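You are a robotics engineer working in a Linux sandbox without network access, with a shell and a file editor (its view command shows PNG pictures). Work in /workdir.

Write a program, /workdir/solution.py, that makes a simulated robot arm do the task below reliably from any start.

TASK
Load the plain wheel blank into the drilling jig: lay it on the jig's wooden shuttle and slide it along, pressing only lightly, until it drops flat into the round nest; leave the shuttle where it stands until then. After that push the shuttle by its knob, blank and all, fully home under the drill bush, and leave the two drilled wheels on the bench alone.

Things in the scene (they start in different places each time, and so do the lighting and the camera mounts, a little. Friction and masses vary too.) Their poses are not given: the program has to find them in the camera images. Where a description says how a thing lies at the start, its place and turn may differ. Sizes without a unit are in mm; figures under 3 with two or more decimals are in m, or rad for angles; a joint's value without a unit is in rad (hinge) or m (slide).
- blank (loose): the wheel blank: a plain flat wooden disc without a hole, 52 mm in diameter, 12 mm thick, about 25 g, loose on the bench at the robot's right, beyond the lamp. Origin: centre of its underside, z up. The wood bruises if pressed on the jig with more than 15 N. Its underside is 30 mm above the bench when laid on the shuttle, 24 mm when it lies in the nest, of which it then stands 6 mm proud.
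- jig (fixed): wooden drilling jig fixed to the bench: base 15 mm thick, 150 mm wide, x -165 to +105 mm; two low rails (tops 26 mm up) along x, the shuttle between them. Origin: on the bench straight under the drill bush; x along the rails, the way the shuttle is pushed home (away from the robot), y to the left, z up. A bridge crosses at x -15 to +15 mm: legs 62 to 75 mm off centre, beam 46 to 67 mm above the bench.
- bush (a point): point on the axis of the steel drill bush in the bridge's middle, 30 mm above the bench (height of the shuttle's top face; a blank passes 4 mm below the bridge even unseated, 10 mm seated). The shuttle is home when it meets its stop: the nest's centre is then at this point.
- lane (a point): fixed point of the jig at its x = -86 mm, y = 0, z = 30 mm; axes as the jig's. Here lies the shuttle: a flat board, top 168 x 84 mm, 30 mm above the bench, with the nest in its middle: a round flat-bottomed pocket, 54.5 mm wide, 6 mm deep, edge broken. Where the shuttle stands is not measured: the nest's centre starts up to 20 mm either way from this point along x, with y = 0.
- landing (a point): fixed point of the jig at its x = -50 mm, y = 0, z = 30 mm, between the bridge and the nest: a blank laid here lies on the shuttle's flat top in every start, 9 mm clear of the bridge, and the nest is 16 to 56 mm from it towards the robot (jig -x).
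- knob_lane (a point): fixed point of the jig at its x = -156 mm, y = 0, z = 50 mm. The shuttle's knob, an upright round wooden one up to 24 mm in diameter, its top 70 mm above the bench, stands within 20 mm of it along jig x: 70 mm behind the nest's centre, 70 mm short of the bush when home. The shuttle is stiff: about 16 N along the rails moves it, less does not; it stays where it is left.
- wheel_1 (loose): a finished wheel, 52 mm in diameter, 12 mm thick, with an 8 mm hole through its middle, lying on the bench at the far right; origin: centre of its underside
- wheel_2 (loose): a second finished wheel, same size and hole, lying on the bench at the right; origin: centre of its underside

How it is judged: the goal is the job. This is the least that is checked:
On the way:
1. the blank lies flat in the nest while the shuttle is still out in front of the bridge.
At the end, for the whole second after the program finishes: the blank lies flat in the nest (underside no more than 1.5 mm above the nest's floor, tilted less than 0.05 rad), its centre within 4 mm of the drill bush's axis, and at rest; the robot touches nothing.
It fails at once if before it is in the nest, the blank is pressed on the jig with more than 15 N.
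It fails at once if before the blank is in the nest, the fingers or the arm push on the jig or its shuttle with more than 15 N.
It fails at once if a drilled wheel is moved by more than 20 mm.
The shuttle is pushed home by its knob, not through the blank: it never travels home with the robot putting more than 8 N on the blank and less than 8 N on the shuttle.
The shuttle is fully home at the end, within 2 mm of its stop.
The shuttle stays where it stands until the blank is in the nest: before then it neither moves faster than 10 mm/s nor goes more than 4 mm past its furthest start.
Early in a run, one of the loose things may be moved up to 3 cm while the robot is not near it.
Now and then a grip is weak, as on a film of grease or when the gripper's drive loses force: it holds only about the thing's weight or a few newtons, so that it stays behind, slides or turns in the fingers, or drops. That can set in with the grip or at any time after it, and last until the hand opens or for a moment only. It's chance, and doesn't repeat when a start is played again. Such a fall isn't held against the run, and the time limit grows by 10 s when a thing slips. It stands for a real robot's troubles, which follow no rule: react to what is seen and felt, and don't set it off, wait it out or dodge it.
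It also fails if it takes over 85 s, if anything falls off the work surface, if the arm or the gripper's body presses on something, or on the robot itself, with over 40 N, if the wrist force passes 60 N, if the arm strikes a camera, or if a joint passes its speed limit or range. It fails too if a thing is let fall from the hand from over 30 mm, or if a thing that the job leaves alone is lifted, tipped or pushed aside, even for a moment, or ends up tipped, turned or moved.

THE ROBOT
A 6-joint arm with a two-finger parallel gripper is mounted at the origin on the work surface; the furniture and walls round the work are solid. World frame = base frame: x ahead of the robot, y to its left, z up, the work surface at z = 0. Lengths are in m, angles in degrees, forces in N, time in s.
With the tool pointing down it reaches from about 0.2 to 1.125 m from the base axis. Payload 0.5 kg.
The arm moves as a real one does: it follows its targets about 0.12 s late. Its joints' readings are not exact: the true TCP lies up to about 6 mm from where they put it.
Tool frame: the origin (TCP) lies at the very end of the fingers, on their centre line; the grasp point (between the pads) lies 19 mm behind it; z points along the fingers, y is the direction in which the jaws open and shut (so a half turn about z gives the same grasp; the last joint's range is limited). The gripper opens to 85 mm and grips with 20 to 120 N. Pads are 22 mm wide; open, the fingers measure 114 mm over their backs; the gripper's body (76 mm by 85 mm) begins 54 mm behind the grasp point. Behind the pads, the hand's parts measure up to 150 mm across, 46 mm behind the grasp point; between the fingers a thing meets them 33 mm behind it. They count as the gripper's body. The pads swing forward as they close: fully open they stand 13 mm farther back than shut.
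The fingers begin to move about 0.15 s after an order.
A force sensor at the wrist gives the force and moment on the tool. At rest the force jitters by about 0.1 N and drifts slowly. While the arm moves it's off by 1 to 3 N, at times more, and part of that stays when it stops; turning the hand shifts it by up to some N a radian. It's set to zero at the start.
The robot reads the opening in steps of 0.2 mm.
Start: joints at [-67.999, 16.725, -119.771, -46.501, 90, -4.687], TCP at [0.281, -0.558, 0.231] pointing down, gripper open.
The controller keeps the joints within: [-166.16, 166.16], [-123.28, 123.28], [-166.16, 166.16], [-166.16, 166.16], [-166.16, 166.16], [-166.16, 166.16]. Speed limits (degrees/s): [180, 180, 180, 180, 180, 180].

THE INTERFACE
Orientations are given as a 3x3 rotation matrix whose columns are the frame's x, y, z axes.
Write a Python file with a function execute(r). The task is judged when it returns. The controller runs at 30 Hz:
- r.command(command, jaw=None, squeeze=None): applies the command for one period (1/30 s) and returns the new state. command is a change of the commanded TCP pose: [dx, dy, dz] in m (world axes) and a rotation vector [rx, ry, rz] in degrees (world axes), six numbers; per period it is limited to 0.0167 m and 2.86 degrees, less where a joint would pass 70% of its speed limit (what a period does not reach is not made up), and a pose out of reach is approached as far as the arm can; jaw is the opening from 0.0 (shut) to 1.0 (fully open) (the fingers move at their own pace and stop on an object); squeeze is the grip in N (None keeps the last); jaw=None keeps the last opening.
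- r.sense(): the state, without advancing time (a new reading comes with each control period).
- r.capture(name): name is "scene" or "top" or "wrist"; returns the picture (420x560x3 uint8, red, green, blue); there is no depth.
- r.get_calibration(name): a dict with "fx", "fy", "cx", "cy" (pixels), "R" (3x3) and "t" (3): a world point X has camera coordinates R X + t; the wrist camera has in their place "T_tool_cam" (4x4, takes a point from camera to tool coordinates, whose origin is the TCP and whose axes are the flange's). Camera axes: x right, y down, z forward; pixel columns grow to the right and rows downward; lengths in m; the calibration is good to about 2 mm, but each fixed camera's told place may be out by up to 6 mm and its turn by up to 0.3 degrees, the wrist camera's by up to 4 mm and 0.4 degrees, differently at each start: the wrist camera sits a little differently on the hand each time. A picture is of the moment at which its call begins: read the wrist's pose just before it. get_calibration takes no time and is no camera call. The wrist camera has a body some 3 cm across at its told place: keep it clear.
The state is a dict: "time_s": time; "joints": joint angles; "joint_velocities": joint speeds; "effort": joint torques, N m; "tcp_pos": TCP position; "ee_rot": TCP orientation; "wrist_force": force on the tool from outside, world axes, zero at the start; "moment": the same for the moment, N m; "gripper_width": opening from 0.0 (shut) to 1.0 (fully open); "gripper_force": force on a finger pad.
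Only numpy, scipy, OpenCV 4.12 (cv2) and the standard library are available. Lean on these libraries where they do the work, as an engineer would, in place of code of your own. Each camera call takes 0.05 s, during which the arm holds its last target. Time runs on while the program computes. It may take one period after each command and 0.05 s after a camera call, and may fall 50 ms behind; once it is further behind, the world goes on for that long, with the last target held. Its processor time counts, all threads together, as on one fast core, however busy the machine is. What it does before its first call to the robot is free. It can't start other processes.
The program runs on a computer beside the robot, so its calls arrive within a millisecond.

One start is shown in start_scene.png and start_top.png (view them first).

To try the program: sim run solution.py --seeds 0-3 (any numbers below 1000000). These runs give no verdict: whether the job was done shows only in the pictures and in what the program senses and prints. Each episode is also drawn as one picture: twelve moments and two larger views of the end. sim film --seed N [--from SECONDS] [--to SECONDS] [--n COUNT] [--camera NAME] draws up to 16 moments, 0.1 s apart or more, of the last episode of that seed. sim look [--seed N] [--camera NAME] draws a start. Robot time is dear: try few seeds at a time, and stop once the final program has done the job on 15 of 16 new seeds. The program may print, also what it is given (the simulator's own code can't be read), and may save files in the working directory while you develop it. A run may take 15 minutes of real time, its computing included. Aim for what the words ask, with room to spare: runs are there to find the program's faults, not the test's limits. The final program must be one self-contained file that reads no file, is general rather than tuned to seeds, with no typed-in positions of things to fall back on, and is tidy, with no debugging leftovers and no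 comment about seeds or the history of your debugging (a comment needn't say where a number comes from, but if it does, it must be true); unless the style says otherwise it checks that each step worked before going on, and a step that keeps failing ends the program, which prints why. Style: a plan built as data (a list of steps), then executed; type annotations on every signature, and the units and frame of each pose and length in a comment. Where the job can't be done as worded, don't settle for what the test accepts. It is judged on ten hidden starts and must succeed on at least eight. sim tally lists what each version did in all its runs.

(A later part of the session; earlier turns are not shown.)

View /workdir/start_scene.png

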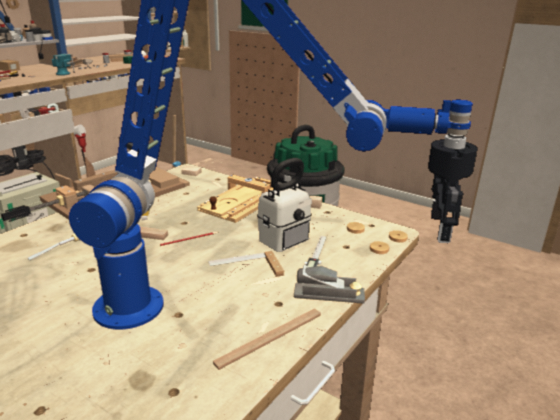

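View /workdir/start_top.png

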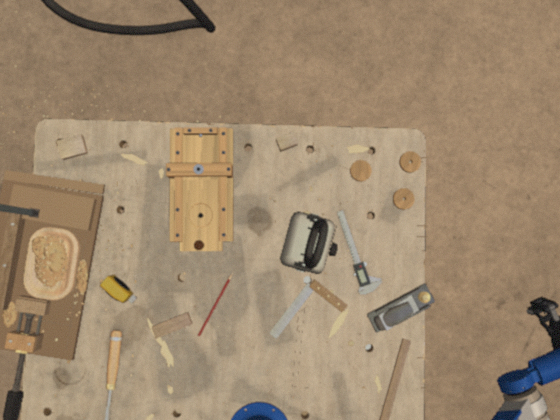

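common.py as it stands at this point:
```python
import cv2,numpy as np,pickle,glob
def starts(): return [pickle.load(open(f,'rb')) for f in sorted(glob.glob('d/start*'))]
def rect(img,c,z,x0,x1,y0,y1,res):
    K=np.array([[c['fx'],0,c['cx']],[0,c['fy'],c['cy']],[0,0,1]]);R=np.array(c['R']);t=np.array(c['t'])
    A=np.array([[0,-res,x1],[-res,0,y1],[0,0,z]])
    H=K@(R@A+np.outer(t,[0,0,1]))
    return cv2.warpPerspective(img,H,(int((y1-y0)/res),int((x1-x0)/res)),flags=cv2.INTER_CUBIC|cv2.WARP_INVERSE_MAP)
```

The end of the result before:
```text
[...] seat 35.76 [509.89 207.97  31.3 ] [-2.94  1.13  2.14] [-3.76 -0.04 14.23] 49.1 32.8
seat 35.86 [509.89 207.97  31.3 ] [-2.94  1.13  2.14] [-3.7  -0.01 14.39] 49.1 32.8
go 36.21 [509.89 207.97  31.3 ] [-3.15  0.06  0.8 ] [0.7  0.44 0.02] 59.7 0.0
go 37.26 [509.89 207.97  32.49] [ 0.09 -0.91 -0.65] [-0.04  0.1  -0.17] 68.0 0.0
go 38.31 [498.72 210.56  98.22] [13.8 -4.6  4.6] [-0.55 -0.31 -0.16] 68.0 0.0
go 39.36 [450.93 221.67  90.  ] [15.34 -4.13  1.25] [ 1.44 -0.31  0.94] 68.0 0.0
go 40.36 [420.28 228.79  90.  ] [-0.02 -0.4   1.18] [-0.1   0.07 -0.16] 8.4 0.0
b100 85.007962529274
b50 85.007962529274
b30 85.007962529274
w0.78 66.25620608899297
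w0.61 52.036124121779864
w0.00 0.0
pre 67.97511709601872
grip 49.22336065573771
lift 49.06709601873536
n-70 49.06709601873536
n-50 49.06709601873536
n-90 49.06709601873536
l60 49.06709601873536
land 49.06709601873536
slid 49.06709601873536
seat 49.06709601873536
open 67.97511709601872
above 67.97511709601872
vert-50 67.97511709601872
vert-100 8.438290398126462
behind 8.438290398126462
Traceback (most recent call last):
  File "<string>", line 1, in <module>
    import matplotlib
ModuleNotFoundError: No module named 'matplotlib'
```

```bash
cd /workdir; cat > solution.py <<'E'
"""Load a wheel blank into the drilling jig's nest and push the shuttle home.

Lengths are in m, angles in rad, forces in N and times in s. Frames:
  world: the robot's base frame, z up. Whatever the wrist camera or a touch measures is kept in
         this frame as the joint readings place it, so that their error cancels.
  tool:  origin at the TCP, z along the fingers, y along the jaws, x towards the wrist camera.
  jig:   origin on the bench under the bush, x the way the shuttle goes home, z up.

The lamp stands where the forearm would be if the hand came straight down on the blank, so the
hand leans away from the robot and pinches the blank's upper half with the pads' lower corners.
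"""
from __future__ import annotations

from dataclasses import dataclass, field
from typing import Any, Callable, Optional

import cv2
import numpy as np
from scipy import ndimage
from scipy.optimize import least_squares
from scipy.spatial.distance import cdist
from scipy.spatial.transform import Rotation

Array = np.ndarray

UP = np.array([0.0, 0.0, 1.0])  # world
PERIOD = 1 / 30  # s

# The blank and the jig: m; heights above the bench, distances along jig x.
DISC_RADIUS = 0.026
DISC_THICKNESS = 0.012
SHUTTLE_TOP = 0.030
SHUTTLE_HALF_WIDTH = 0.042
NEST_FLOOR = 0.024
BRIDGE_TOP = 0.067
BUSH_TOP = 0.069
KNOB_TOP = 0.070
KNOB_RADIUS = 0.012
KNOB_BEHIND_NEST = 0.070

# The lamp's size as seen by the fixed cameras: m, in its own frame (x along the handle, z up).
LAMP_HEIGHT = 0.24
LAMP_BODY = np.array([0.070, 0.060, 0.16])  # half length, half width, height
LAMP_KEEP_OUT = 0.17  # radius about its centre that the hand travels round

# The hand: m, tool frame.
FULL_OPENING = 0.085
PAD_HALF_WIDTH = 0.011
PAD_THICKNESS = 0.0065

# How the job is done.
LEAN = np.radians(30)  # rad from the vertical, about the jaws' axis
APPROACH_OPENING = 0.068  # m between the pads, round the blank
GRIP_HEIGHT = 0.0055  # m from the blank's underside up to the pads' lower corners
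GRIP_FORCE = 30.0  # N
SLIDE_LENGTH = 0.014  # m along jig x from where the blank is laid to the nest
SLIDE_FORCE = 3.0  # N downwards


class StepFailed(Exception):
    """A step's check did not pass; the message says why."""


def unit(vector: Array) -> Array:
    """The vector(s) along the last axis, scaled to length one."""
    return vector / np.linalg.norm(vector, axis=-1, keepdims=True)


def level(vector: Array) -> Array:
    """The horizontal part of a world vector."""
    return vector * [1.0, 1.0, 0.0]


def bearing(vector: Array) -> float:
    """The direction of a world vector about z, in rad from world x."""
    return float(np.arctan2(vector[1], vector[0]))


def ring(radius: float, count: int) -> Array:
    """Points (m) on a horizontal circle about the origin."""
    angle = np.linspace(0, 2 * np.pi, count, endpoint=False)
    return radius * np.c_[np.cos(angle), np.sin(angle), np.zeros(count)]


def hand_rotation(heading: float, lean: float) -> Array:
    """Tool axes (world) of a downward hand whose top leans by `lean` towards `heading` (rad)."""
    return Rotation.from_euler("ZY", [heading, lean]).as_matrix() @ np.diag([1.0, -1.0, -1.0])


def tip_depth(opening: float) -> float:
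    """Tool z (m) of the fingertips at an opening (m): they swing back on 57 mm links."""
    return float(np.sqrt(0.057**2 - (opening / 2 - 0.0056) ** 2) - 0.0567)


# ---------------------------------------------------------------- pictures


@dataclass
class View:
    """A picture and its camera: a point X (m) of the view's frame lies at pixel K (R X + t)."""

    image: Array
    K: Array
    R: Array
    t: Array

    @property
    def eye(self) -> Array:
        """The camera's place (m, view's frame)."""
        return -self.R.T @ self.t

    def project(self, points: Array) -> Array:
        """Pixels (column, row) of points (m, view's frame)."""
        pixel = (points @ self.R.T + self.t) @ self.K.T
        return pixel[..., :2] / pixel[..., 2:]

    def at_height(self, point: Array, z: float) -> Array:
        """Where the line of sight through `point` is at height z (m, view's frame)."""
        ray = point - self.eye
        return self.eye + ray * (z - self.eye[2]) / ray[2]

    def plan(self, centre: Array, half: tuple[float, float], step: float) -> Plan:
        """The picture redrawn on the level plane through `centre`, +-half (m) in x and y."""
        origin = centre - [*half, 0.0]
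        plane = np.c_[[step, 0, 0], [0, step, 0], origin]
        homography = self.K @ (self.R @ plane + np.outer(self.t, UP))
        size = (int(2 * half[0] / step) + 1, int(2 * half[1] / step) + 1)
        image = cv2.warpPerspective(
            self.image.astype(np.float32), homography, size,
            flags=cv2.INTER_LINEAR | cv2.WARP_INVERSE_MAP, borderMode=cv2.BORDER_REPLICATE)
        return Plan(np.log(image + 8), origin, step)


@dataclass
class Plan:
    """A log-colour map of a level plane: columns run along world x, rows along world y."""

    colour: Array
    origin: Array  # m, world, of pixel (0, 0)
    step: float  # m per pixel

    @property
    def yellowness(self) -> Array:
        """High on fresh wood, lower on the bench, lowest on steel, in any light."""
        return self.colour[..., :2].mean(-1) - self.colour[..., 2]

    @property
    def darkness(self) -> Array:
        """The negative log brightness."""
        return -self.colour.mean(-1)

    def point(self, column: float, row: float) -> Array:
        """The point (m, world) at a pixel."""
        return self.origin + self.step * np.array([column, row, 0.0])

    def near(self, values: Array, point: Array, reach: float) -> Array:
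        """The square of `values` within `reach` (m) of a point (m, world)."""
        size = 2 * int(reach / self.step) + 1
        centre = (point - self.origin)[:2] / self.step
        return cv2.getRectSubPix(values, (size, size), (float(centre[0]), float(centre[1])))

    def blobs(self, values: Array, inner: tuple[float, float], outer: tuple[float, float]) -> Array:
        """By how much `values` in an inner band of radii (m) exceed an outer one, on every side."""
        reach = int(outer[1] / self.step) + 1
        y, x = np.mgrid[-reach:reach + 1, -reach:reach + 1] * self.step
        radius, sector = np.hypot(x, y), np.floor(np.arctan2(y, x) / np.pi * 3) % 6
        contrasts = []
        for k in range(6):
            inside = (radius >= inner[0]) & (radius <= inner[1]) & ((sector == k) | (inner[0] == 0))
            outside = (radius >= outer[0]) & (radius <= outer[1]) & (sector == k)
            contrasts.append(cv2.filter2D(values, -1, inside / inside.sum() - outside / outside.sum()))
        return np.sort(contrasts, axis=0)[:3].mean(0)

    def peaks(self, score: Array, least: float, apart: float) -> list[tuple[Array, float]]:
        """Local maxima above `least`, `apart` (m) from each other: (point (m, world), score)."""
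        is_peak = (score == ndimage.maximum_filter(score, 2 * int(apart / self.step) + 1)) & (score > least)
        return [(self.point(column, row), float(score[row, column])) for row, column in np.argwhere(is_peak)]


@dataclass
class Jig:
    """The jig's landmarks (m, world)."""

    bush: Array
    nest: Array  # centre of the nest's floor
    axis: Array  # jig x, a unit vector

    @property
    def across(self) -> Array:
        """Jig y (world), a unit vector."""
        return np.cross(UP, self.axis)

    def points(self) -> Array:
        """Points (m, world) on its edges, bridge and knob, for clearance checks."""
        sides = [np.linspace([-0.165, y, 0.026], [0.105, y, 0.026], 28) for y in (-0.07, 0.07)]
        bridge = [np.linspace([x, -0.075, BRIDGE_TOP], [x, 0.075, BRIDGE_TOP], 16) for x in (-0.015, 0.015)]
        frame = np.vstack(sides + bridge) @ np.array([self.axis, self.across, UP]) + level(self.bush)
        knob = level(self.nest) - KNOB_BEHIND_NEST * self.axis + KNOB_TOP * UP
        return np.vstack([frame, knob + ring(KNOB_RADIUS, 6)])


@dataclass
class Lamp:
    """The work lamp."""

    centre: Array  # m, world, on the bench
    axis: Array  # world, a unit vector along its handle

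    def points(self) -> Array:
        """Points (m, world) on its hoop handle and round its body, for clearance checks."""
        hoop = ring(1.0, 24)[:, [0, 2, 1]] * [0.055, 0.0, 0.045] + (LAMP_HEIGHT - 0.045) * UP
        square = ring(1.0, 32) / np.abs(ring(1.0, 32)).max(1, keepdims=True)
        body = [(square + share * UP) * LAMP_BODY for share in np.linspace(0.1, 1, 6)]
        return np.vstack([hoop, *body]) @ np.array([self.axis, np.cross(UP, self.axis), UP]) + self.centre


def bench_plan(view: View, z: float, step: float) -> Plan:
    """The bench ahead of the robot, mapped at height z (m, world)."""
    return view.plan(np.array([0.5, -0.03, z]), (0.27, 0.42), step)


def find_jig(view: View) -> Jig:
    """Find the steel bush, the dark knob and the hole in the nest's floor lying in one line."""
    high, low = bench_plan(view, BRIDGE_TOP, 0.0015), bench_plan(view, NEST_FLOOR, 0.0015)
    bushes = high.peaks(high.blobs(-high.yellowness, (0.004, 0.010), (0.013, 0.018)), 0.15, 0.01)
    knobs = high.peaks(high.blobs(high.darkness, (0.0, 0.009), (0.014, 0.020)), 0.25, 0.01)
    holes = low.blobs(low.darkness, (0.0, 0.003), (0.008, 0.020))
    best, jig = 0.06, None
    for bush, bush_score in bushes:
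        for knob, knob_score in knobs:
            if 0.12 < np.linalg.norm(bush - knob) < 0.19 and unit(bush - knob)[0] > 0.5:
                axis = unit(bush - knob)
                nest = level(knob) + KNOB_BEHIND_NEST * axis + NEST_FLOOR * UP
                score = bush_score * knob_score * low.near(holes, nest, 0.003).max()
                if score > best:
                    best, jig = score, Jig(bush, nest, axis)
    if jig is None:
        raise StepFailed("the jig is not in the overhead picture")
    return jig


def find_lamp(view: View) -> Lamp:
    """Find the lamp by its handle, the largest dark patch on the robot's right of the bench."""
    plan = bench_plan(view, LAMP_HEIGHT - 0.02, 0.002)
    dark = (plan.darkness > np.median(plan.darkness) + 0.55).astype(np.uint8)
    dark = cv2.morphologyEx(dark, cv2.MORPH_OPEN, cv2.getStructuringElement(cv2.MORPH_ELLIPSE, (9, 9)))
    patches = [patch for patch in cv2.findContours(dark, cv2.RETR_EXTERNAL, cv2.CHAIN_APPROX_NONE)[0]
               if -0.25 < plan.point(*patch[:, 0].mean(0))[1] < 0.1]
    if not patches:
        raise StepFailed("the lamp is not in the overhead picture")
    dx, dy, column, row = cv2.fitLine(max(patches, key=cv2.contourArea), cv2.DIST_L2, 0, 0.01, 0.01).ravel()
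    return Lamp(level(plan.point(column, row)), np.array([dx, dy, 0.0]))


def find_discs(plan: Plan) -> list[tuple[Array, float]]:
    """Wooden discs on a plan at their top's height: (centre (m, world), contrast of a centre hole)."""
    yellowness = plan.yellowness
    score = plan.blobs(yellowness, (0.014, 0.024), (0.028, 0.036))
    holes = plan.blobs(-yellowness, (0.0, 0.002), (0.007, 0.016))
    spread = plan.blobs(plan.darkness, (0.0, 0.002), (0.007, 0.016))
    return [(centre, float(plan.near(np.maximum(holes, spread / 2), centre, 0.004).max()))
            for centre, _ in plan.peaks(score, 0.11, 0.03)]


def find_hole(view: View, guess: Array, what: str) -> Array:
    """The centre (m, world) of the black hole near `guess` (m, world), at the guess's height."""
    plan = view.plan(guess, (0.022, 0.022), 0.00025)
    darkness = plan.darkness
    black = darkness > (np.median(darkness) + 2 * np.percentile(darkness, 99.5)) / 3
    _, _, stats, centres = cv2.connectedComponentsWithStats(black.astype(np.uint8))
    for (_, _, width, height, area), centre in zip(stats[1:], centres[1:]):
        is_round = 0.8 < width / height < 1.25 and area > 0.68 * width * height
        if is_round and 0.006 < width * plan.step < 0.014:
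            return plan.point(*centre)
    raise StepFailed(f"the wrist camera does not see {what}")


@dataclass
class Fit:
    """A model outline fitted to a picture."""

    centre: Array  # m, view's frame
    turn: Array  # rotation vector (rad, view's frame) about the centre
    support: float  # share of the outline that lies on an edge


def fit_outline(view: View, outline: Array, tangents: Array, guess: Array, reach: Array,
                may_tilt: bool = False) -> Fit:
    """Fit outline points (m, about `guess`) to the picture's edges; all is in the view's frame.

    The search starts on a grid of +-reach (m, per axis) and ends in least squares.
    """
    colour = cv2.GaussianBlur(np.log(view.image.astype(np.float32) + 20), (0, 0), 0.9)
    slopes = [cv2.Sobel(colour, cv2.CV_32F, *order, scale=1 / 8) for order in ((1, 0), (0, 1))]

    def edge(pixels: Array, normals: Array) -> Array:
        """Colour change per pixel across the outline, with changes of hue stressed."""
        x, y = (cv2.remap(slope, pixels.astype(np.float32), None, cv2.INTER_LINEAR) for slope in slopes)
        change = x * normals[:, :1] + y * normals[:, 1:]
        return np.linalg.norm(3 * change - 2 * change.mean(-1, keepdims=True), axis=-1)

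    def drawn(pose: Array) -> Array:
        """The outline's pixels for a centre (m) and, if given, a tilt about x and y (rad)."""
        turn = Rotation.from_rotvec(np.pad(pose[3:], (0, 6 - len(pose))))
        return view.project(pose[:3] + turn.apply(outline))

    along = unit(view.project(guess + outline + 1e-4 * tangents) - view.project(guess + outline))
    normals = along[:, ::-1] * [1, -1]
    axes = [np.linspace(-r, r, 2 * int(r / 0.0012) + 1) for r in reach]
    grid = guess + np.stack(np.meshgrid(*axes), -1).reshape(-1, 3)
    score = np.minimum(edge(view.project(grid[:, None] + outline), normals), 0.08).mean(1)
    pose = np.r_[grid[score.argmax()], np.zeros(2 if may_tilt else 0)]
    for span in (6.0, 4.0, 2.5, 2.0):  # pixels
        offsets = np.arange(-span, span + 0.1, 0.25)
        samples = drawn(pose) + offsets[:, None, None] * normals
        strength = edge(samples, normals)
        best = (strength * (1 - 0.4 * (offsets[:, None] / span) ** 2)).argmax(0), np.arange(len(outline))
        found, weight = samples[best], np.minimum(strength[best] / 0.06, 1.0)

        def misfit(trial: Array) -> Array:
            """Weighted distances (pixels) from the outline to the edges found."""
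            return weight * ((drawn(trial) - found) * normals).sum(1)

        scale = [0.001, 0.001, 0.001, 0.03, 0.03][:len(pose)]
        pose = least_squares(misfit, pose, loss="cauchy", f_scale=0.6, x_scale=scale, max_nfev=15).x
    on_edge = (weight > 0.35) & (np.abs(misfit(pose)) < 1.2 * weight)
    return Fit(pose[:3], np.pad(pose[3:], (0, 6 - len(pose))), float(on_edge.mean()))


def fit_disc(view: View, guess: Array, reach: Array, may_tilt: bool = False, sunk: bool = False) -> Fit:
    """Fit a disc by the centre (m, world) of its top; a sunk one shows no lower edge."""
    rim = ring(0.993 * DISC_RADIUS, 72)  # the faceted rim lies just inside the full radius
    if not sunk:
        facing = unit(rim) @ unit(level(view.eye - guess)) > 0.45
        rim = np.vstack([rim, rim[facing] - DISC_THICKNESS * UP])
    return fit_outline(view, rim, unit(np.cross(UP, rim)), guess, reach, may_tilt)


def fit_fingertips(view: View, opening: float) -> Fit:
    """Fit the pads' edges at an opening (m) in a tool-frame view; the centre should be the TCP."""
    inner, outer, tip = opening / 2, opening / 2 + PAD_THICKNESS, tip_depth(opening)
    edges = [([PAD_HALF_WIDTH, inner + 0.001, tip], [PAD_HALF_WIDTH, outer - 0.001, tip]),
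             ([PAD_HALF_WIDTH - 0.002, inner, tip], [-0.006, inner, tip]),
             ([PAD_HALF_WIDTH, inner, tip - 0.003], [PAD_HALF_WIDTH, inner, tip - 0.02])]
    ends = np.vstack([np.array(edges), np.array(edges) * [1, -1, 1]])
    outline = np.vstack([np.linspace(a, b, 10) for a, b in ends])
    tangents = np.repeat(unit(ends[:, 1] - ends[:, 0]), 10, axis=0)
    return fit_outline(view, outline, tangents, np.zeros(3), np.full(3, 0.0065))
E
cat > t1.py <<'E'
from solution import *
from common import starts,pickle
import time
np.set_printoptions(precision=2,suppress=True,linewidth=200)
Kof=lambda c:np.array([[c['fx'],0,c['cx']],[0,c['fy'],c['cy']],[0,0,1]])
def tv(im,c):
    T=np.linalg.inv(c['T_tool_cam']);return View(im,Kof(c),T[:3,:3],T[:3,3])
F=[]
for d in starts():
    im,c=d['top'];v=View(im,Kof(c),c['R'],c['t']);t=time.time()
    j=find_jig(v);l=find_lamp(v);D=find_discs(bench_plan(v,0.012,0.002))
    f=fit_fingertips(tv(*d['wrist']),0.085);F.append(f.centre)
    print(j.nest[:2],l.centre[:2]*1e3,l.axis[:2],[(str(p[:2]),round(h,2)) for p,h in D],f.centre*1e3,'%.2f %.2f'%(f.support,time.time()-t))
print(np.mean(F,0)*1e3,np.std(F,0)*1e3)
log,pics,b,J=pickle.load(open('d/e1.pk','rb'))
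for n,s,im,c in pics:
    f=fit_fingertips(tv(im,c),s['gripper_width']*.085);print(n,f.centre*1e3,f.support)
n,s,im,c=pics[2];v=tv(im,c);f=fit_fingertips(v,.085)
big=cv2.resize(np.uint8(np.clip(im[:,:,::-1]*1.8,0,255)),None,fx=5,fy=5,interpolation=0)
for sg in (1,-1):
  for p in ([.011,.0425,0],[.011,.049,0],[-.011,.0425,0],[-.006,.0425,0],[.011,.0425,-.02],[.011,.0425,-.0375]):
    cv2.circle(big,tuple((v.project(np.array(p)*[1,sg,1]+f.centre+[0,0,tip_depth(.085)])*5+2).astype(int)),3,(0,0,255),-1)
cv2.imwrite('m.png',big[1350:1950,350:2350])
E
python3 t1.py
```

View /workdir/m.png

```text
[0.51 0.12] [ 468.19 -108.71] [ 0.97 -0.22] [('[ 0.6  -0.33]', 0.21), ('[ 0.69 -0.28]', 0.24), ('[ 0.54 -0.23]', 0.01), ('[0.34 0.36]', 0.02)] [-3.4  -3.03 -1.79] 0.85 0.38
[0.5 0.2] [ 449.8  -109.69] [ 0.96 -0.26] [('[ 0.69 -0.34]', 0.18), ('[ 0.53 -0.31]', 0.2), ('[ 0.66 -0.21]', 0.01), ('[0.35 0.36]', -0.01)] [-4.21  0.95 -2.35] 0.88 0.38
[0.44 0.2 ] [ 447.22 -113.03] [ 0.97 -0.26] [('[ 0.57 -0.33]', 0.2), ('[ 0.67 -0.3 ]', 0.19), ('[ 0.63 -0.1 ]', 0.01), ('[0.34 0.35]', -0.01)] [-1.59 -0.21 -2.78] 0.93 0.34
[0.52 0.21] [ 450.02 -107.53] [ 0.96 -0.26] [('[ 0.57 -0.35]', 0.22), ('[ 0.67 -0.3 ]', 0.2), ('[ 0.63 -0.14]', 0.02), ('[0.34 0.36]', -0.02)] [-2.26 -0.93 -5.2 ] 0.83 0.33
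[0.49 0.16] [ 470.74 -114.48] [ 0.98 -0.2 ] [('[ 0.61 -0.35]', 0.17), ('[ 0.69 -0.33]', 0.18), ('[ 0.64 -0.12]', 0.01), ('[0.34 0.36]', 0.01)] [0.9  0.74 0.77] 0.83 0.41
[0.46 0.25] [415.1  -97.23] [ 0.87 -0.5 ] [('[ 0.63 -0.34]', 0.2), ('[ 0.55 -0.33]', 0.19), ('[ 0.59 -0.16]', 0.01), ('[0.34 0.36]', -0.0)] [-1.28 -0.19  2.25] 0.85 0.36
[0.53 0.23] [ 468.68 -113.6 ] [ 0.94 -0.33] [('[ 0.65 -0.35]', 0.16), ('[ 0.58 -0.35]', 0.17), ('[ 0.64 -0.27]', 0.01), ('[0.34 0.36]', 0.01)] [-1.99  0.93 -4.02] 0.88 0.35
[0.5  0.18] [ 476.   -117.32] [ 1.   -0.07] [('[ 0.66 -0.32]', 0.23), ('[ 0.43 -0.31]', 0.24), ('[ 0.52 -0.26]', 0.01), ('[0.34 0.36]', 0.01)] [ 0.32 -2.56 -6.09] 0.88 0.38
[0.49 0.25] [ 417.76 -103.62] [ 0.97 -0.26] [('[ 0.66 -0.33]', 0.18), ('[ 0.57 -0.32]', 0.16), ('[ 0.48 -0.29]', 0.02), ('[0.34 0.35]', 0.03)] [-0.87 -0.31 -5.58] 0.92 0.38
[0.46 0.21] [ 450.91 -106.31] [ 0.96 -0.27] [('[ 0.69 -0.33]', 0.21), ('[ 0.6  -0.32]', 0.22), ('[ 0.61 -0.13]', 0.01), ('[0.35 0.36]', 0.02)] [ 2.21  1.34 -2.14] 0.70 0.40
[0.51 0.19] [418.07 -98.85] [ 0.95 -0.3 ] [('[ 0.7  -0.32]', 0.19), ('[ 0.6 -0.3]', 0.19), ('[ 0.66 -0.22]', 0.02), ('[0.34 0.36]', -0.01)] [-2.17 -1.32 -3.15] 0.90 0.35
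[0.45 0.21] [ 412.86 -102.06] [ 0.97 -0.25] [('[ 0.51 -0.34]', 0.18), ('[ 0.67 -0.32]', 0.19), ('[ 0.59 -0.19]', 0.02), ('[0.33 0.36]', 0.02)] [-5.13  0.98  0.11] 0.77 0.41
[0.51 0.21] [ 445.85 -104.42] [ 0.96 -0.27] [('[ 0.53 -0.34]', 0.19), ('[ 0.67 -0.32]', 0.18), ('[ 0.61 -0.23]', 0.01), ('[0.34 0.36]', 0.01)] [ 1.76 -1.84 -7.71] 0.93 0.35
[0.49 0.22] [ 454.65 -105.66] [ 0.97 -0.25] [('[ 0.66 -0.35]', 0.21), ('[ 0.55 -0.3 ]', 0.21), ('[ 0.66 -0.17]', 0.0), ('[0.35 0.36]', -0.0)] [ 0.37  0.34 -7.15] 0.87 0.40
[0.51 0.22] [ 444.75 -102.56] [ 0.97 -0.26] [('[ 0.61 -0.34]', 0.2), ('[ 0.69 -0.33]', 0.18), ('[ 0.59 -0.09]', 0.02), ('[0.34 0.36]', 0.0)] [-3.49  0.6  -1.79] 0.82 0.36
[0.52 0.25] [ 475.67 -113.48] [ 0.98 -0.19] [('[ 0.58 -0.35]', 0.17), ('[ 0.68 -0.3 ]', 0.17), ('[ 0.61 -0.07]', 0.02), ('[0.34 0.36]', 0.0)] [-5.15  0.93  4.34] 0.77 0.39
[0.52 0.24] [ 440.87 -112.76] [ 0.97 -0.26] [('[ 0.59 -0.35]', 0.22), ('[ 0.67 -0.32]', 0.2), ('[ 0.64 -0.24]', 0.01), ('[0.34 0.35]', -0.0)] [-3.72 -0.96 -3.29] 0.82 0.40
[0.47 0.19] [408.91 -97.43] [ 0.79 -0.62] [('[ 0.6  -0.34]', 0.14), ('[ 0.66 -0.33]', 0.16), ('[ 0.58 -0.1 ]', 0.02), ('[0.34 0.36]', 0.04)] [ 0.33 -0.93 -3.38] 0.93 0.39
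[0.54 0.25] [ 447.47 -103.05] [ 0.97 -0.25] [('[ 0.68 -0.34]', 0.2), ('[ 0.58 -0.3 ]', 0.2), ('[ 0.64 -0.11]', 0.02), ('[0.34 0.36]', -0.02)] [-4.27  0.25 -3.75] 0.92 0.37
[0.46 0.26] [ 449.45 -101.45] [ 0.97 -0.25] [('[ 0.56 -0.31]', 0.18), ('[ 0.69 -0.31]', 0.19), ('[ 0.62 -0.16]', 0.01), ('[0.34 0.36]', 0.01)] [-2.95 -2.32 -1.01] 0.87 0.38
[-1.83 -0.38 -2.69] [2.19 1.28 2.95]
b100 [-2.48 -1.1  -5.44] 0.85
b50 [-5.08  0.34 -0.65] 0.85
b30 [-0.48  0.23 -9.12] 0.9166666666666666
w0.78 [-4.74  0.37 -1.01] 0.8166666666666667
w0.61 [-1.58 -0.7  -7.07] 0.8666666666666667
w0.00 [  52.03    3.13 -113.75] 0.7833333333333333
pre [-4.95  0.42 -0.72] 0.8166666666666667
grip [-1.39 -0.48 -7.22] 0.8333333333333334
lift [-1.03 -0.47 -7.99] 0.85
n-70 [-1.44 -0.6  -7.21] 0.8166666666666667
n-50 [-1.35 -0.55 -7.25] 0.7166666666666667
n-90 [-1.32 -0.51 -7.44] 0.7666666666666667
l60 [-1.38 -0.59 -7.3 ] 0.7333333333333333
land [-1.43 -0.42 -7.21] 0.8166666666666667
slid [-1.37 -0.52 -7.35] 0.75
seat [-1.35 -0.55 -7.39] 0.8
open [-4.69  0.41 -1.03] 0.85
above [-4.63  0.36 -1.05] 0.8
vert-50 [-4.64  0.4  -1.06] 0.8666666666666667
vert-100 [-5.94  0.31  1.66] 0.9833333333333333
behind [-5.91  0.31  1.58] 0.9833333333333333
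```

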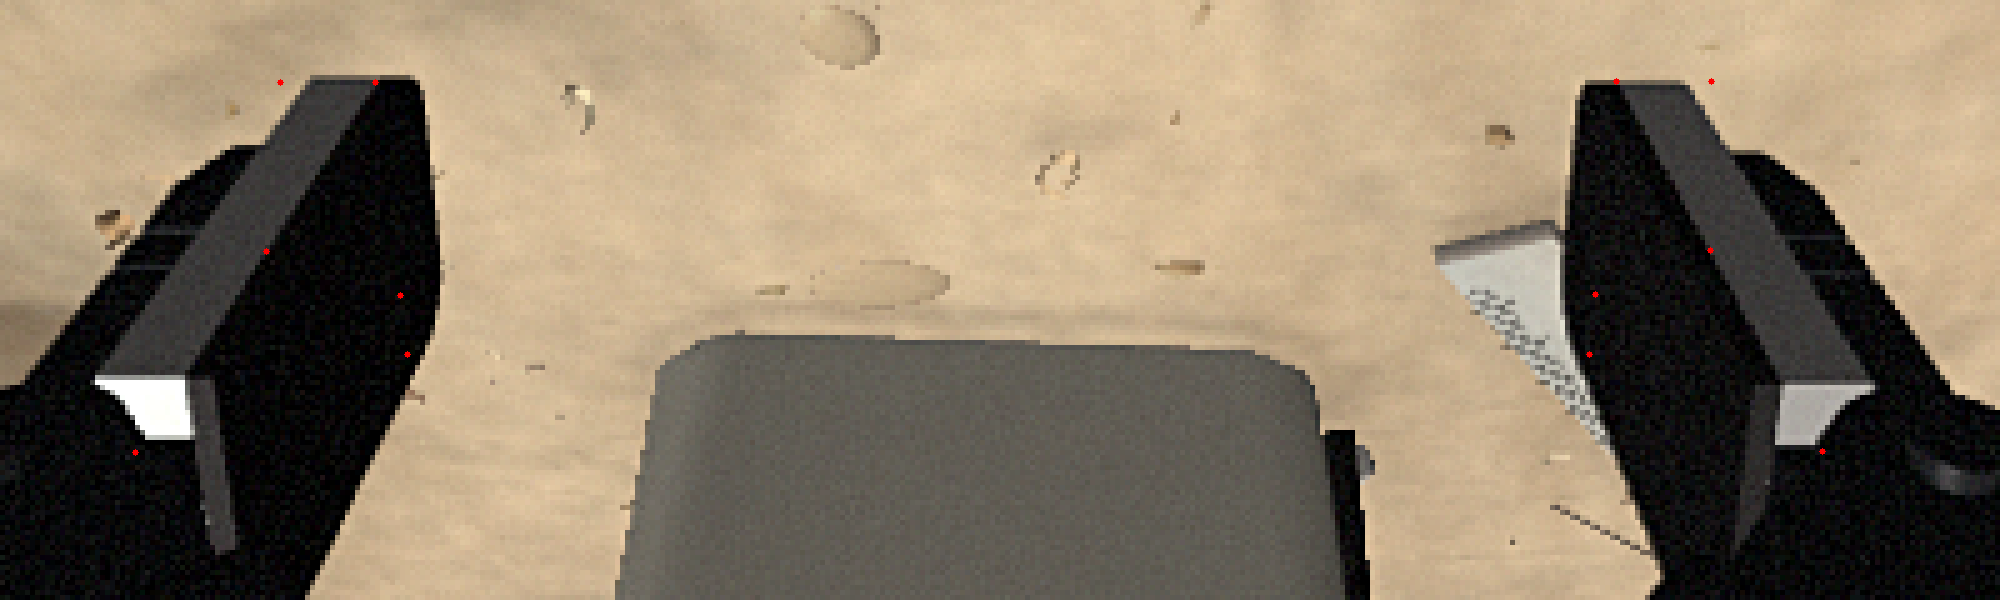

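```bash
cd /workdir; cat > t2.py <<'E'
from solution import *
from common import starts,pickle
np.set_printoptions(precision=2,suppress=True,linewidth=200)
Kof=lambda c:np.array([[c['fx'],0,c['cx']],[0,c['fy'],c['cy']],[0,0,1]])
log,pics,b,J=pickle.load(open('d/e1.pk','rb'))
P={p[0]:p for p in pics}
obs=[]
for n in ('b30','w0.78','w0.61','vert-100'):
    _,s,im,c=P[n];w=s['gripper_width']*.085
    g=im.astype(float).mean(-1);dark=np.clip((85-g)/50,0,1)
    res=[]
    for sg in (-1,1):
        x0=int(270+sg*(w/2+.004)*394/.15)
        col=dark[255:300,x0]; top=255+(col<0.5).sum()-0.5
        r=int(top+2.5); m=dark[r]>0.5
        a=x0
        while m[a]:a-=1
        e=x0
        while m[e]:e+=1
        res.append((top,a+.5,e-.5))
    print(n,w,res); obs.append((w,res))
T=np.linalg.inv(c['T_tool_cam']);v=View(im,Kof(c),T[:3,:3],T[:3,3])
def f(x):
    r=[]
    for w,res in obs:
        for sg,(top,a,e) in zip((-1,1),res):
            i,o=(e,a) if sg<0 else (a,e)
            pi=v.project(x[:3]+[.011,sg*(w/2+x[3]),tip_depth(w)]);po=v.project(x[:3]+[.011,sg*(w/2+x[4]),tip_depth(w)-.001])
            r+=[pi[1]-top,pi[0]-i,po[0]-o]
    return np.array(r)
s=least_squares(f,np.zeros(5));print(s.x*1e3,s.fun)
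ims=[]
for d in starts()[:20]:
    im,c=d['top'];p=bench_plan(View(im,Kof(c),c['R'],c['t']),0.22,0.002)
    k=cv2.GaussianBlur(p.darkness,(0,0),4)-np.median(p.darkness)
    ims.append(np.uint8(np.clip(k[120:220,60:160]*200,0,255)))
cv2.imwrite('m.png',cv2.resize(np.vstack([np.hstack(ims[:10]),np.hstack(ims[10:])]),None,fx=1.8,fy=1.8))
E
python3 t2.py
```

View /workdir/m.png

```text
b30 0.085007962529274 [(np.float64(284.5), 130.5, 153.5), (np.float64(285.5), 385.5, 408.5)]
w0.78 0.06625620608899298 [(np.float64(276.5), 161.5, 183.5), (np.float64(277.5), 356.5, 377.5)]
w0.61 0.05203612412177987 [(np.float64(272.5), 183.5, 203.5), (np.float64(273.5), 336.5, 356.5)]
vert-100 0.008438290398126463 [(np.float64(268.5), 241.5, 259.5), (np.float64(268.5), 280.5, 297.5)]
[-3.81  0.25 -2.75 -0.46  7.09] [ 0.95 -0.71  0.38 -0.12  0.41 -0.8   0.42 -0.57  0.63 -0.63  0.04 -0.27  0.33 -0.08 -0.32 -0.71 -0.07  0.05 -0.14  1.06 -0.35 -0.15 -0.82  1.49]
```

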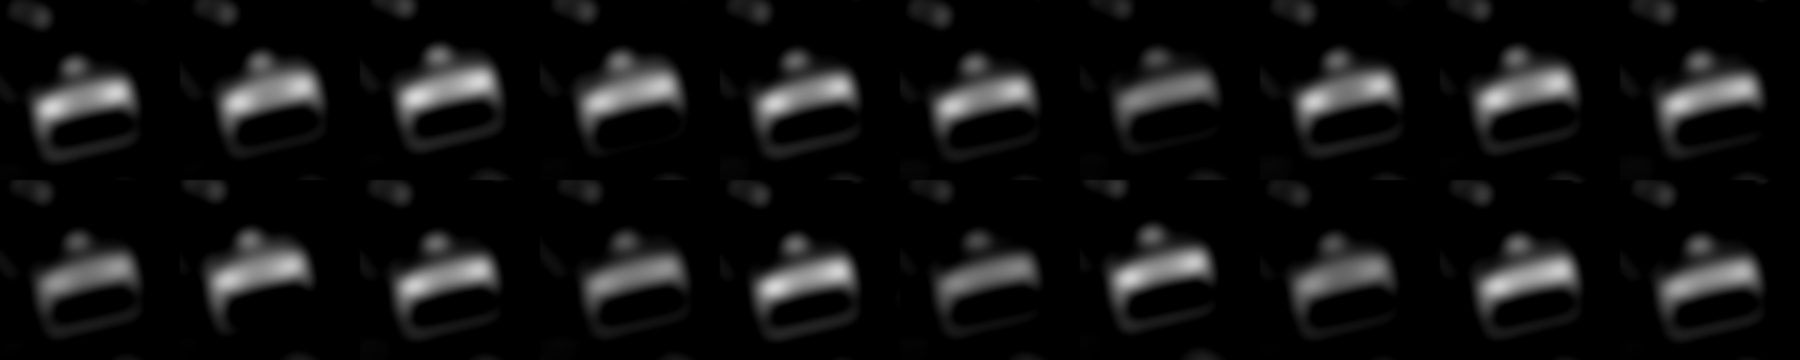

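```bash
cd /workdir; python3 - <<'E'
s=open('solution.py').read()
a=s.index('def find_lamp');b=s.index('def find_discs')
s=s[:a]+'''def find_lamp(view: View) -> Lamp:
    """Find the lamp by its handle, the broadest dark patch in the middle of the bench."""
    plan = view.plan(np.array([0.5, -0.05, LAMP_HEIGHT - 0.02]), (0.2, 0.2), 0.002)
    darkness = cv2.GaussianBlur(plan.darkness, (0, 0), 4) - np.median(plan.darkness)
    patches, _ = ndimage.label(darkness > 0.6 * darkness.max())
    pixels = np.argwhere(patches == np.bincount(patches[patches > 0]).argmax())[:, ::-1]
    dx, dy, column, row = cv2.fitLine(pixels.astype(np.float32), cv2.DIST_L2, 0, 0.01, 0.01).ravel()
    if not 0.06 < np.ptp(pixels @ [dx, dy]) * plan.step < 0.15:
        raise StepFailed("the lamp is not in the overhead picture")
    return Lamp(level(plan.point(column, row)), np.array([dx, dy, 0.0]))


'''+s[b:]
a=s.index('def fit_fingertips')
s=s[:a]+'''def fit_fingertips(view: View, opening: float) -> Fit:
    """Fit the fingertips' silhouettes at an opening (m) in a tool-frame view; the centre is the TCP."""
    inner, outer, tip = opening / 2, opening / 2 + PAD_THICKNESS, tip_depth(opening)
    edges = np.array([([PAD_HALF_WIDTH, inner + 0.001, tip], [PAD_HALF_WIDTH, outer - 0.001, tip]),
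                      ([PAD_HALF_WIDTH - 0.002, inner, tip], [-0.006, inner, tip]),
                      ([PAD_HALF_WIDTH, outer, tip - 0.002], [PAD_HALF_WIDTH, outer, tip - 0.007])])
    ends = np.vstack([edges, edges * [1, -1, 1]])
    outline = np.vstack([np.linspace(a, b, 10) for a, b in ends])
    tangents = np.repeat(unit(ends[:, 1] - ends[:, 0]), 10, axis=0)
    usual = np.median(view.image)
    silhouettes = np.clip(view.image.max(-1), 0.55 * usual, 0.9 * usual)
    flattened = View(np.dstack([silhouettes] * 3), view.K, view.R, view.t)
    return fit_outline(flattened, outline, tangents, np.zeros(3), np.full(3, 0.0065))
'''
s=s.replace('PAD_THICKNESS = 0.0065','PAD_THICKNESS = 0.007')
open('solution.py','w').write(s)
t=open('t1.py').read()
t=t[:t.index('n,s,im,c=pics[2]')].replace(",[(str(p[:2]),round(h,2)) for p,h in D]","")
t+='''
P={p[0]:p for p in pics}
im=np.max([P[n][2] for n in ('b100','b50','b30')],0);f=fit_fingertips(tv(im,c),.085);off=f.centre;print('max',off*1e3,f.support)
def wv(n):
    _,s,im,c=P[n];v=tv(im,c);R=v.R@s['ee_rot'].T;return View(im,v.K,R,v.t+v.R@off-R@s['tcp_pos']),s
for n in ('b100','b50','b30','w0.00','pre','grip'):
    v,s=wv(n);t=time.time();f=fit_disc(v,np.r_[b,.012],np.array([.02,.02,.006]));print(n,f.centre*1e3,f.support,time.time()-t,fit_disc(v,f.centre,np.zeros(3),True).turn*57.3)
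v,s=wv('grip');g=s['ee_rot'].T@(f.centre-s['tcp_pos'])
for n in ('grip','lift','n-70','n-50','l60','land','seat'):
    v,s=wv(n);f=fit_disc(v,s['tcp_pos']+s['ee_rot']@g,np.full(3,.005),True);print(n,s['ee_rot'].T@(f.centre-s['tcp_pos'])*1e3,f.centre*1e3,f.turn*57.3,f.support)
for n in ('n-70','n-50','l60'):
    v,s=wv(n);print(n,find_hole(v,np.r_[J[6],.0205],'h')*1e3)
for n in ('l60','land','seat','above'):
    v,s=wv(n)
    try:print(n,find_hole(v,np.r_[J[4],.0655],'h')*1e3)
    except Exception as e: print(e)
for n in ('above','vert-50'):
    v,s=wv(n);f=fit_disc(v,np.r_[J[6],.036],np.array([.02,.02,.005]),True,True);print(n,f.centre*1e3,f.turn*57.3,f.support)
'''
open('t1.py','w').write(t)
E
python3 t1.py
```

```text
[0.51 0.12] [ 441.73 -100.15] [ 0.97 -0.24] [-2.68 -2.75 -2.84] 0.93 0.47
[0.5 0.2] [ 448.91 -107.17] [ 0.97 -0.25] [-3.26  1.04 -3.47] 0.93 0.49
[0.44 0.2 ] [ 446.49 -112.37] [ 0.97 -0.25] [-0.9  -0.06 -3.86] 0.98 0.48
[0.52 0.21] [ 449.54 -107.2 ] [ 0.97 -0.26] [-4.08  0.19 -1.56] 0.98 0.41
[0.49 0.16] [ 443.91 -105.54] [ 0.97 -0.25] [ 1.72  0.51 -0.67] 0.83 0.35
[0.46 0.25] [ 441.81 -102.33] [ 0.97 -0.25] [-0.46 -0.21  1.18] 0.97 0.40
[0.53 0.23] [ 443.14 -108.24] [ 0.97 -0.25] [-1.1   1.06 -5.27] 0.88 0.38
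[0.5  0.18] [ 444.12 -107.6 ] [ 0.97 -0.25] [-1.2  -1.37 -2.64] 0.88 0.37
[0.49 0.25] [ 443.85 -110.43] [ 0.97 -0.26] [-2.29 -1.65 -2.38] 0.97 0.38
[0.46 0.21] [ 448.35 -104.6 ] [ 0.97 -0.25] [-1.09  1.34 -2.9 ] 1.00 0.40
[0.51 0.19] [ 446.02 -105.46] [ 0.97 -0.25] [-3.49 -2.8   0.01] 1.00 0.42
[0.45 0.21] [ 435.8  -108.48] [ 0.97 -0.24] [-4.39  0.84 -0.63] 0.98 0.40
[0.51 0.21] [ 443.81 -102.6 ] [ 0.97 -0.25] [-4.44  2.1   4.81] 0.77 0.41
[0.49 0.22] [ 453.01 -104.51] [ 0.97 -0.25] [-1.2   1.66 -3.51] 1.00 0.36
[0.51 0.22] [ 444.19 -101.24] [ 0.97 -0.25] [-2.78  0.66 -2.76] 1.00 0.41
[0.52 0.25] [ 444.99 -104.68] [ 0.97 -0.25] [-0.24 -3.98 -5.23] 0.82 0.37
[0.52 0.24] [ 438.19 -110.92] [ 0.97 -0.25] [-3.3  -0.9  -3.88] 0.97 0.39
[0.47 0.19] [ 439.39 -104.24] [ 0.97 -0.25] [ 1.52 -1.02 -3.67] 0.70 0.38
[0.54 0.25] [ 447.23 -102.41] [ 0.97 -0.25] [-3.34  0.21 -4.75] 0.98 0.41
[0.46 0.26] [ 449.66 -100.83] [ 0.97 -0.24] [-2.25 -2.34 -1.52] 1.00 0.38
[-1.96 -0.37 -2.28] [1.74 1.63 2.33]
b100 [-4.14 -0.05 -1.81] 0.7
b50 [-3.96  0.05 -2.06] 0.85
b30 [-3.95  0.02 -2.06] 0.8333333333333334
w0.78 [-4.16  0.16 -1.97] 1.0
w0.61 [-4.37  0.18 -1.74] 1.0
w0.00 [-8.27  0.01  6.51] 0.6666666666666666
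pre [-4.    0.16 -2.09] 0.95
grip [-4.13  0.16 -1.94] 0.8166666666666667
lift [-4.3   0.21 -1.75] 0.7333333333333333
n-70 [-7.44  1.52  4.39] 0.5333333333333333
n-50 [-4.68  0.28 -0.93] 0.5166666666666667
n-90 [-4.74  0.35 -1.4 ] 0.5
l60 [-4.45  0.19 -1.44] 0.75
land [-4.4   0.19 -1.55] 0.8
slid [-4.43  0.19 -1.56] 0.8
seat [-4.39  0.18 -1.63] 0.8
open [-4.26  0.21 -1.96] 0.9833333333333333
above [-4.03  0.11 -2.33] 0.85
vert-50 [-4.08  0.21 -1.82] 1.0
vert-100 [-6.15  0.11  1.52] 1.0
behind [-6.07  0.11  1.36] 1.0
max [-3.94  0.07 -2.05] 0.85
b100 [ 636.36 -136.93    4.91] 0.6224489795918368 0.30992841720581055 [-0.14  0.15  0.  ]
b50 [ 635.93 -136.76    5.31] 0.9795918367346939 0.17099785804748535 [-0.05  0.53  0.  ]
b30 [ 635.42 -136.73    5.25] 1.0 0.16069364547729492 [-0.18  0.35  0.  ]
w0.00 [ 635.46 -136.75    5.29] 1.0 0.1599438190460205 [-0.17  0.32  0.  ]
pre [ 634.28 -136.43    5.64] 0.9896907216494846 0.14663958549499512 [-0.05  0.35  0.  ]
grip [ 632.86 -143.66    5.58] 0.979381443298969 0.18599247932434082 [-0.15  0.4   0.  ]
grip [10.    0.09 -7.87] [ 632.49 -143.59    5.32] [-0.15  0.4   0.  ] 0.979381443298969
lift [10.02  0.14 -7.62] [ 638.89 -145.55   99.94] [-0.2   0.33  0.  ] 0.9690721649484536
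n-70 [ 9.99  0.06 -7.6 ] [462.11 218.38 113.  ] [-0.13  0.09  0.  ] 0.9896907216494846
n-50 [ 9.96  0.05 -7.56] [481.08 213.94 112.91] [-0.16  0.13  0.  ] 0.9896907216494846
l60 [ 9.94  0.1  -7.53] [506.28 208.49  63.48] [-0.22  0.13  0.  ] 0.9690721649484536
land [ 9.85  0.16 -7.45] [505.65 208.12  35.51] [-0.    0.95  0.  ] 0.9690721649484536
seat [ 9.82  0.14 -7.95] [519.07 206.13  35.42] [ 0.02 -0.79  0.  ] 0.845360824742268
n-70 [513.56 202.08  20.5 ]
n-50 [513.68 201.95  20.5 ]
l60 [513.94 201.8   20.5 ]
l60 [594.07 181.97  65.5 ]
land [594.71 181.87  65.5 ]
seat [595.57 181.67  65.5 ]
above [594.12 181.79  65.5 ]
above [529.92 201.02  43.67] [ 2.41 -1.8   0.  ] 0.7638888888888888
vert-50 [521.42 204.02  35.38] [ 2.26 -1.38  0.  ] 0.9444444444444444
```

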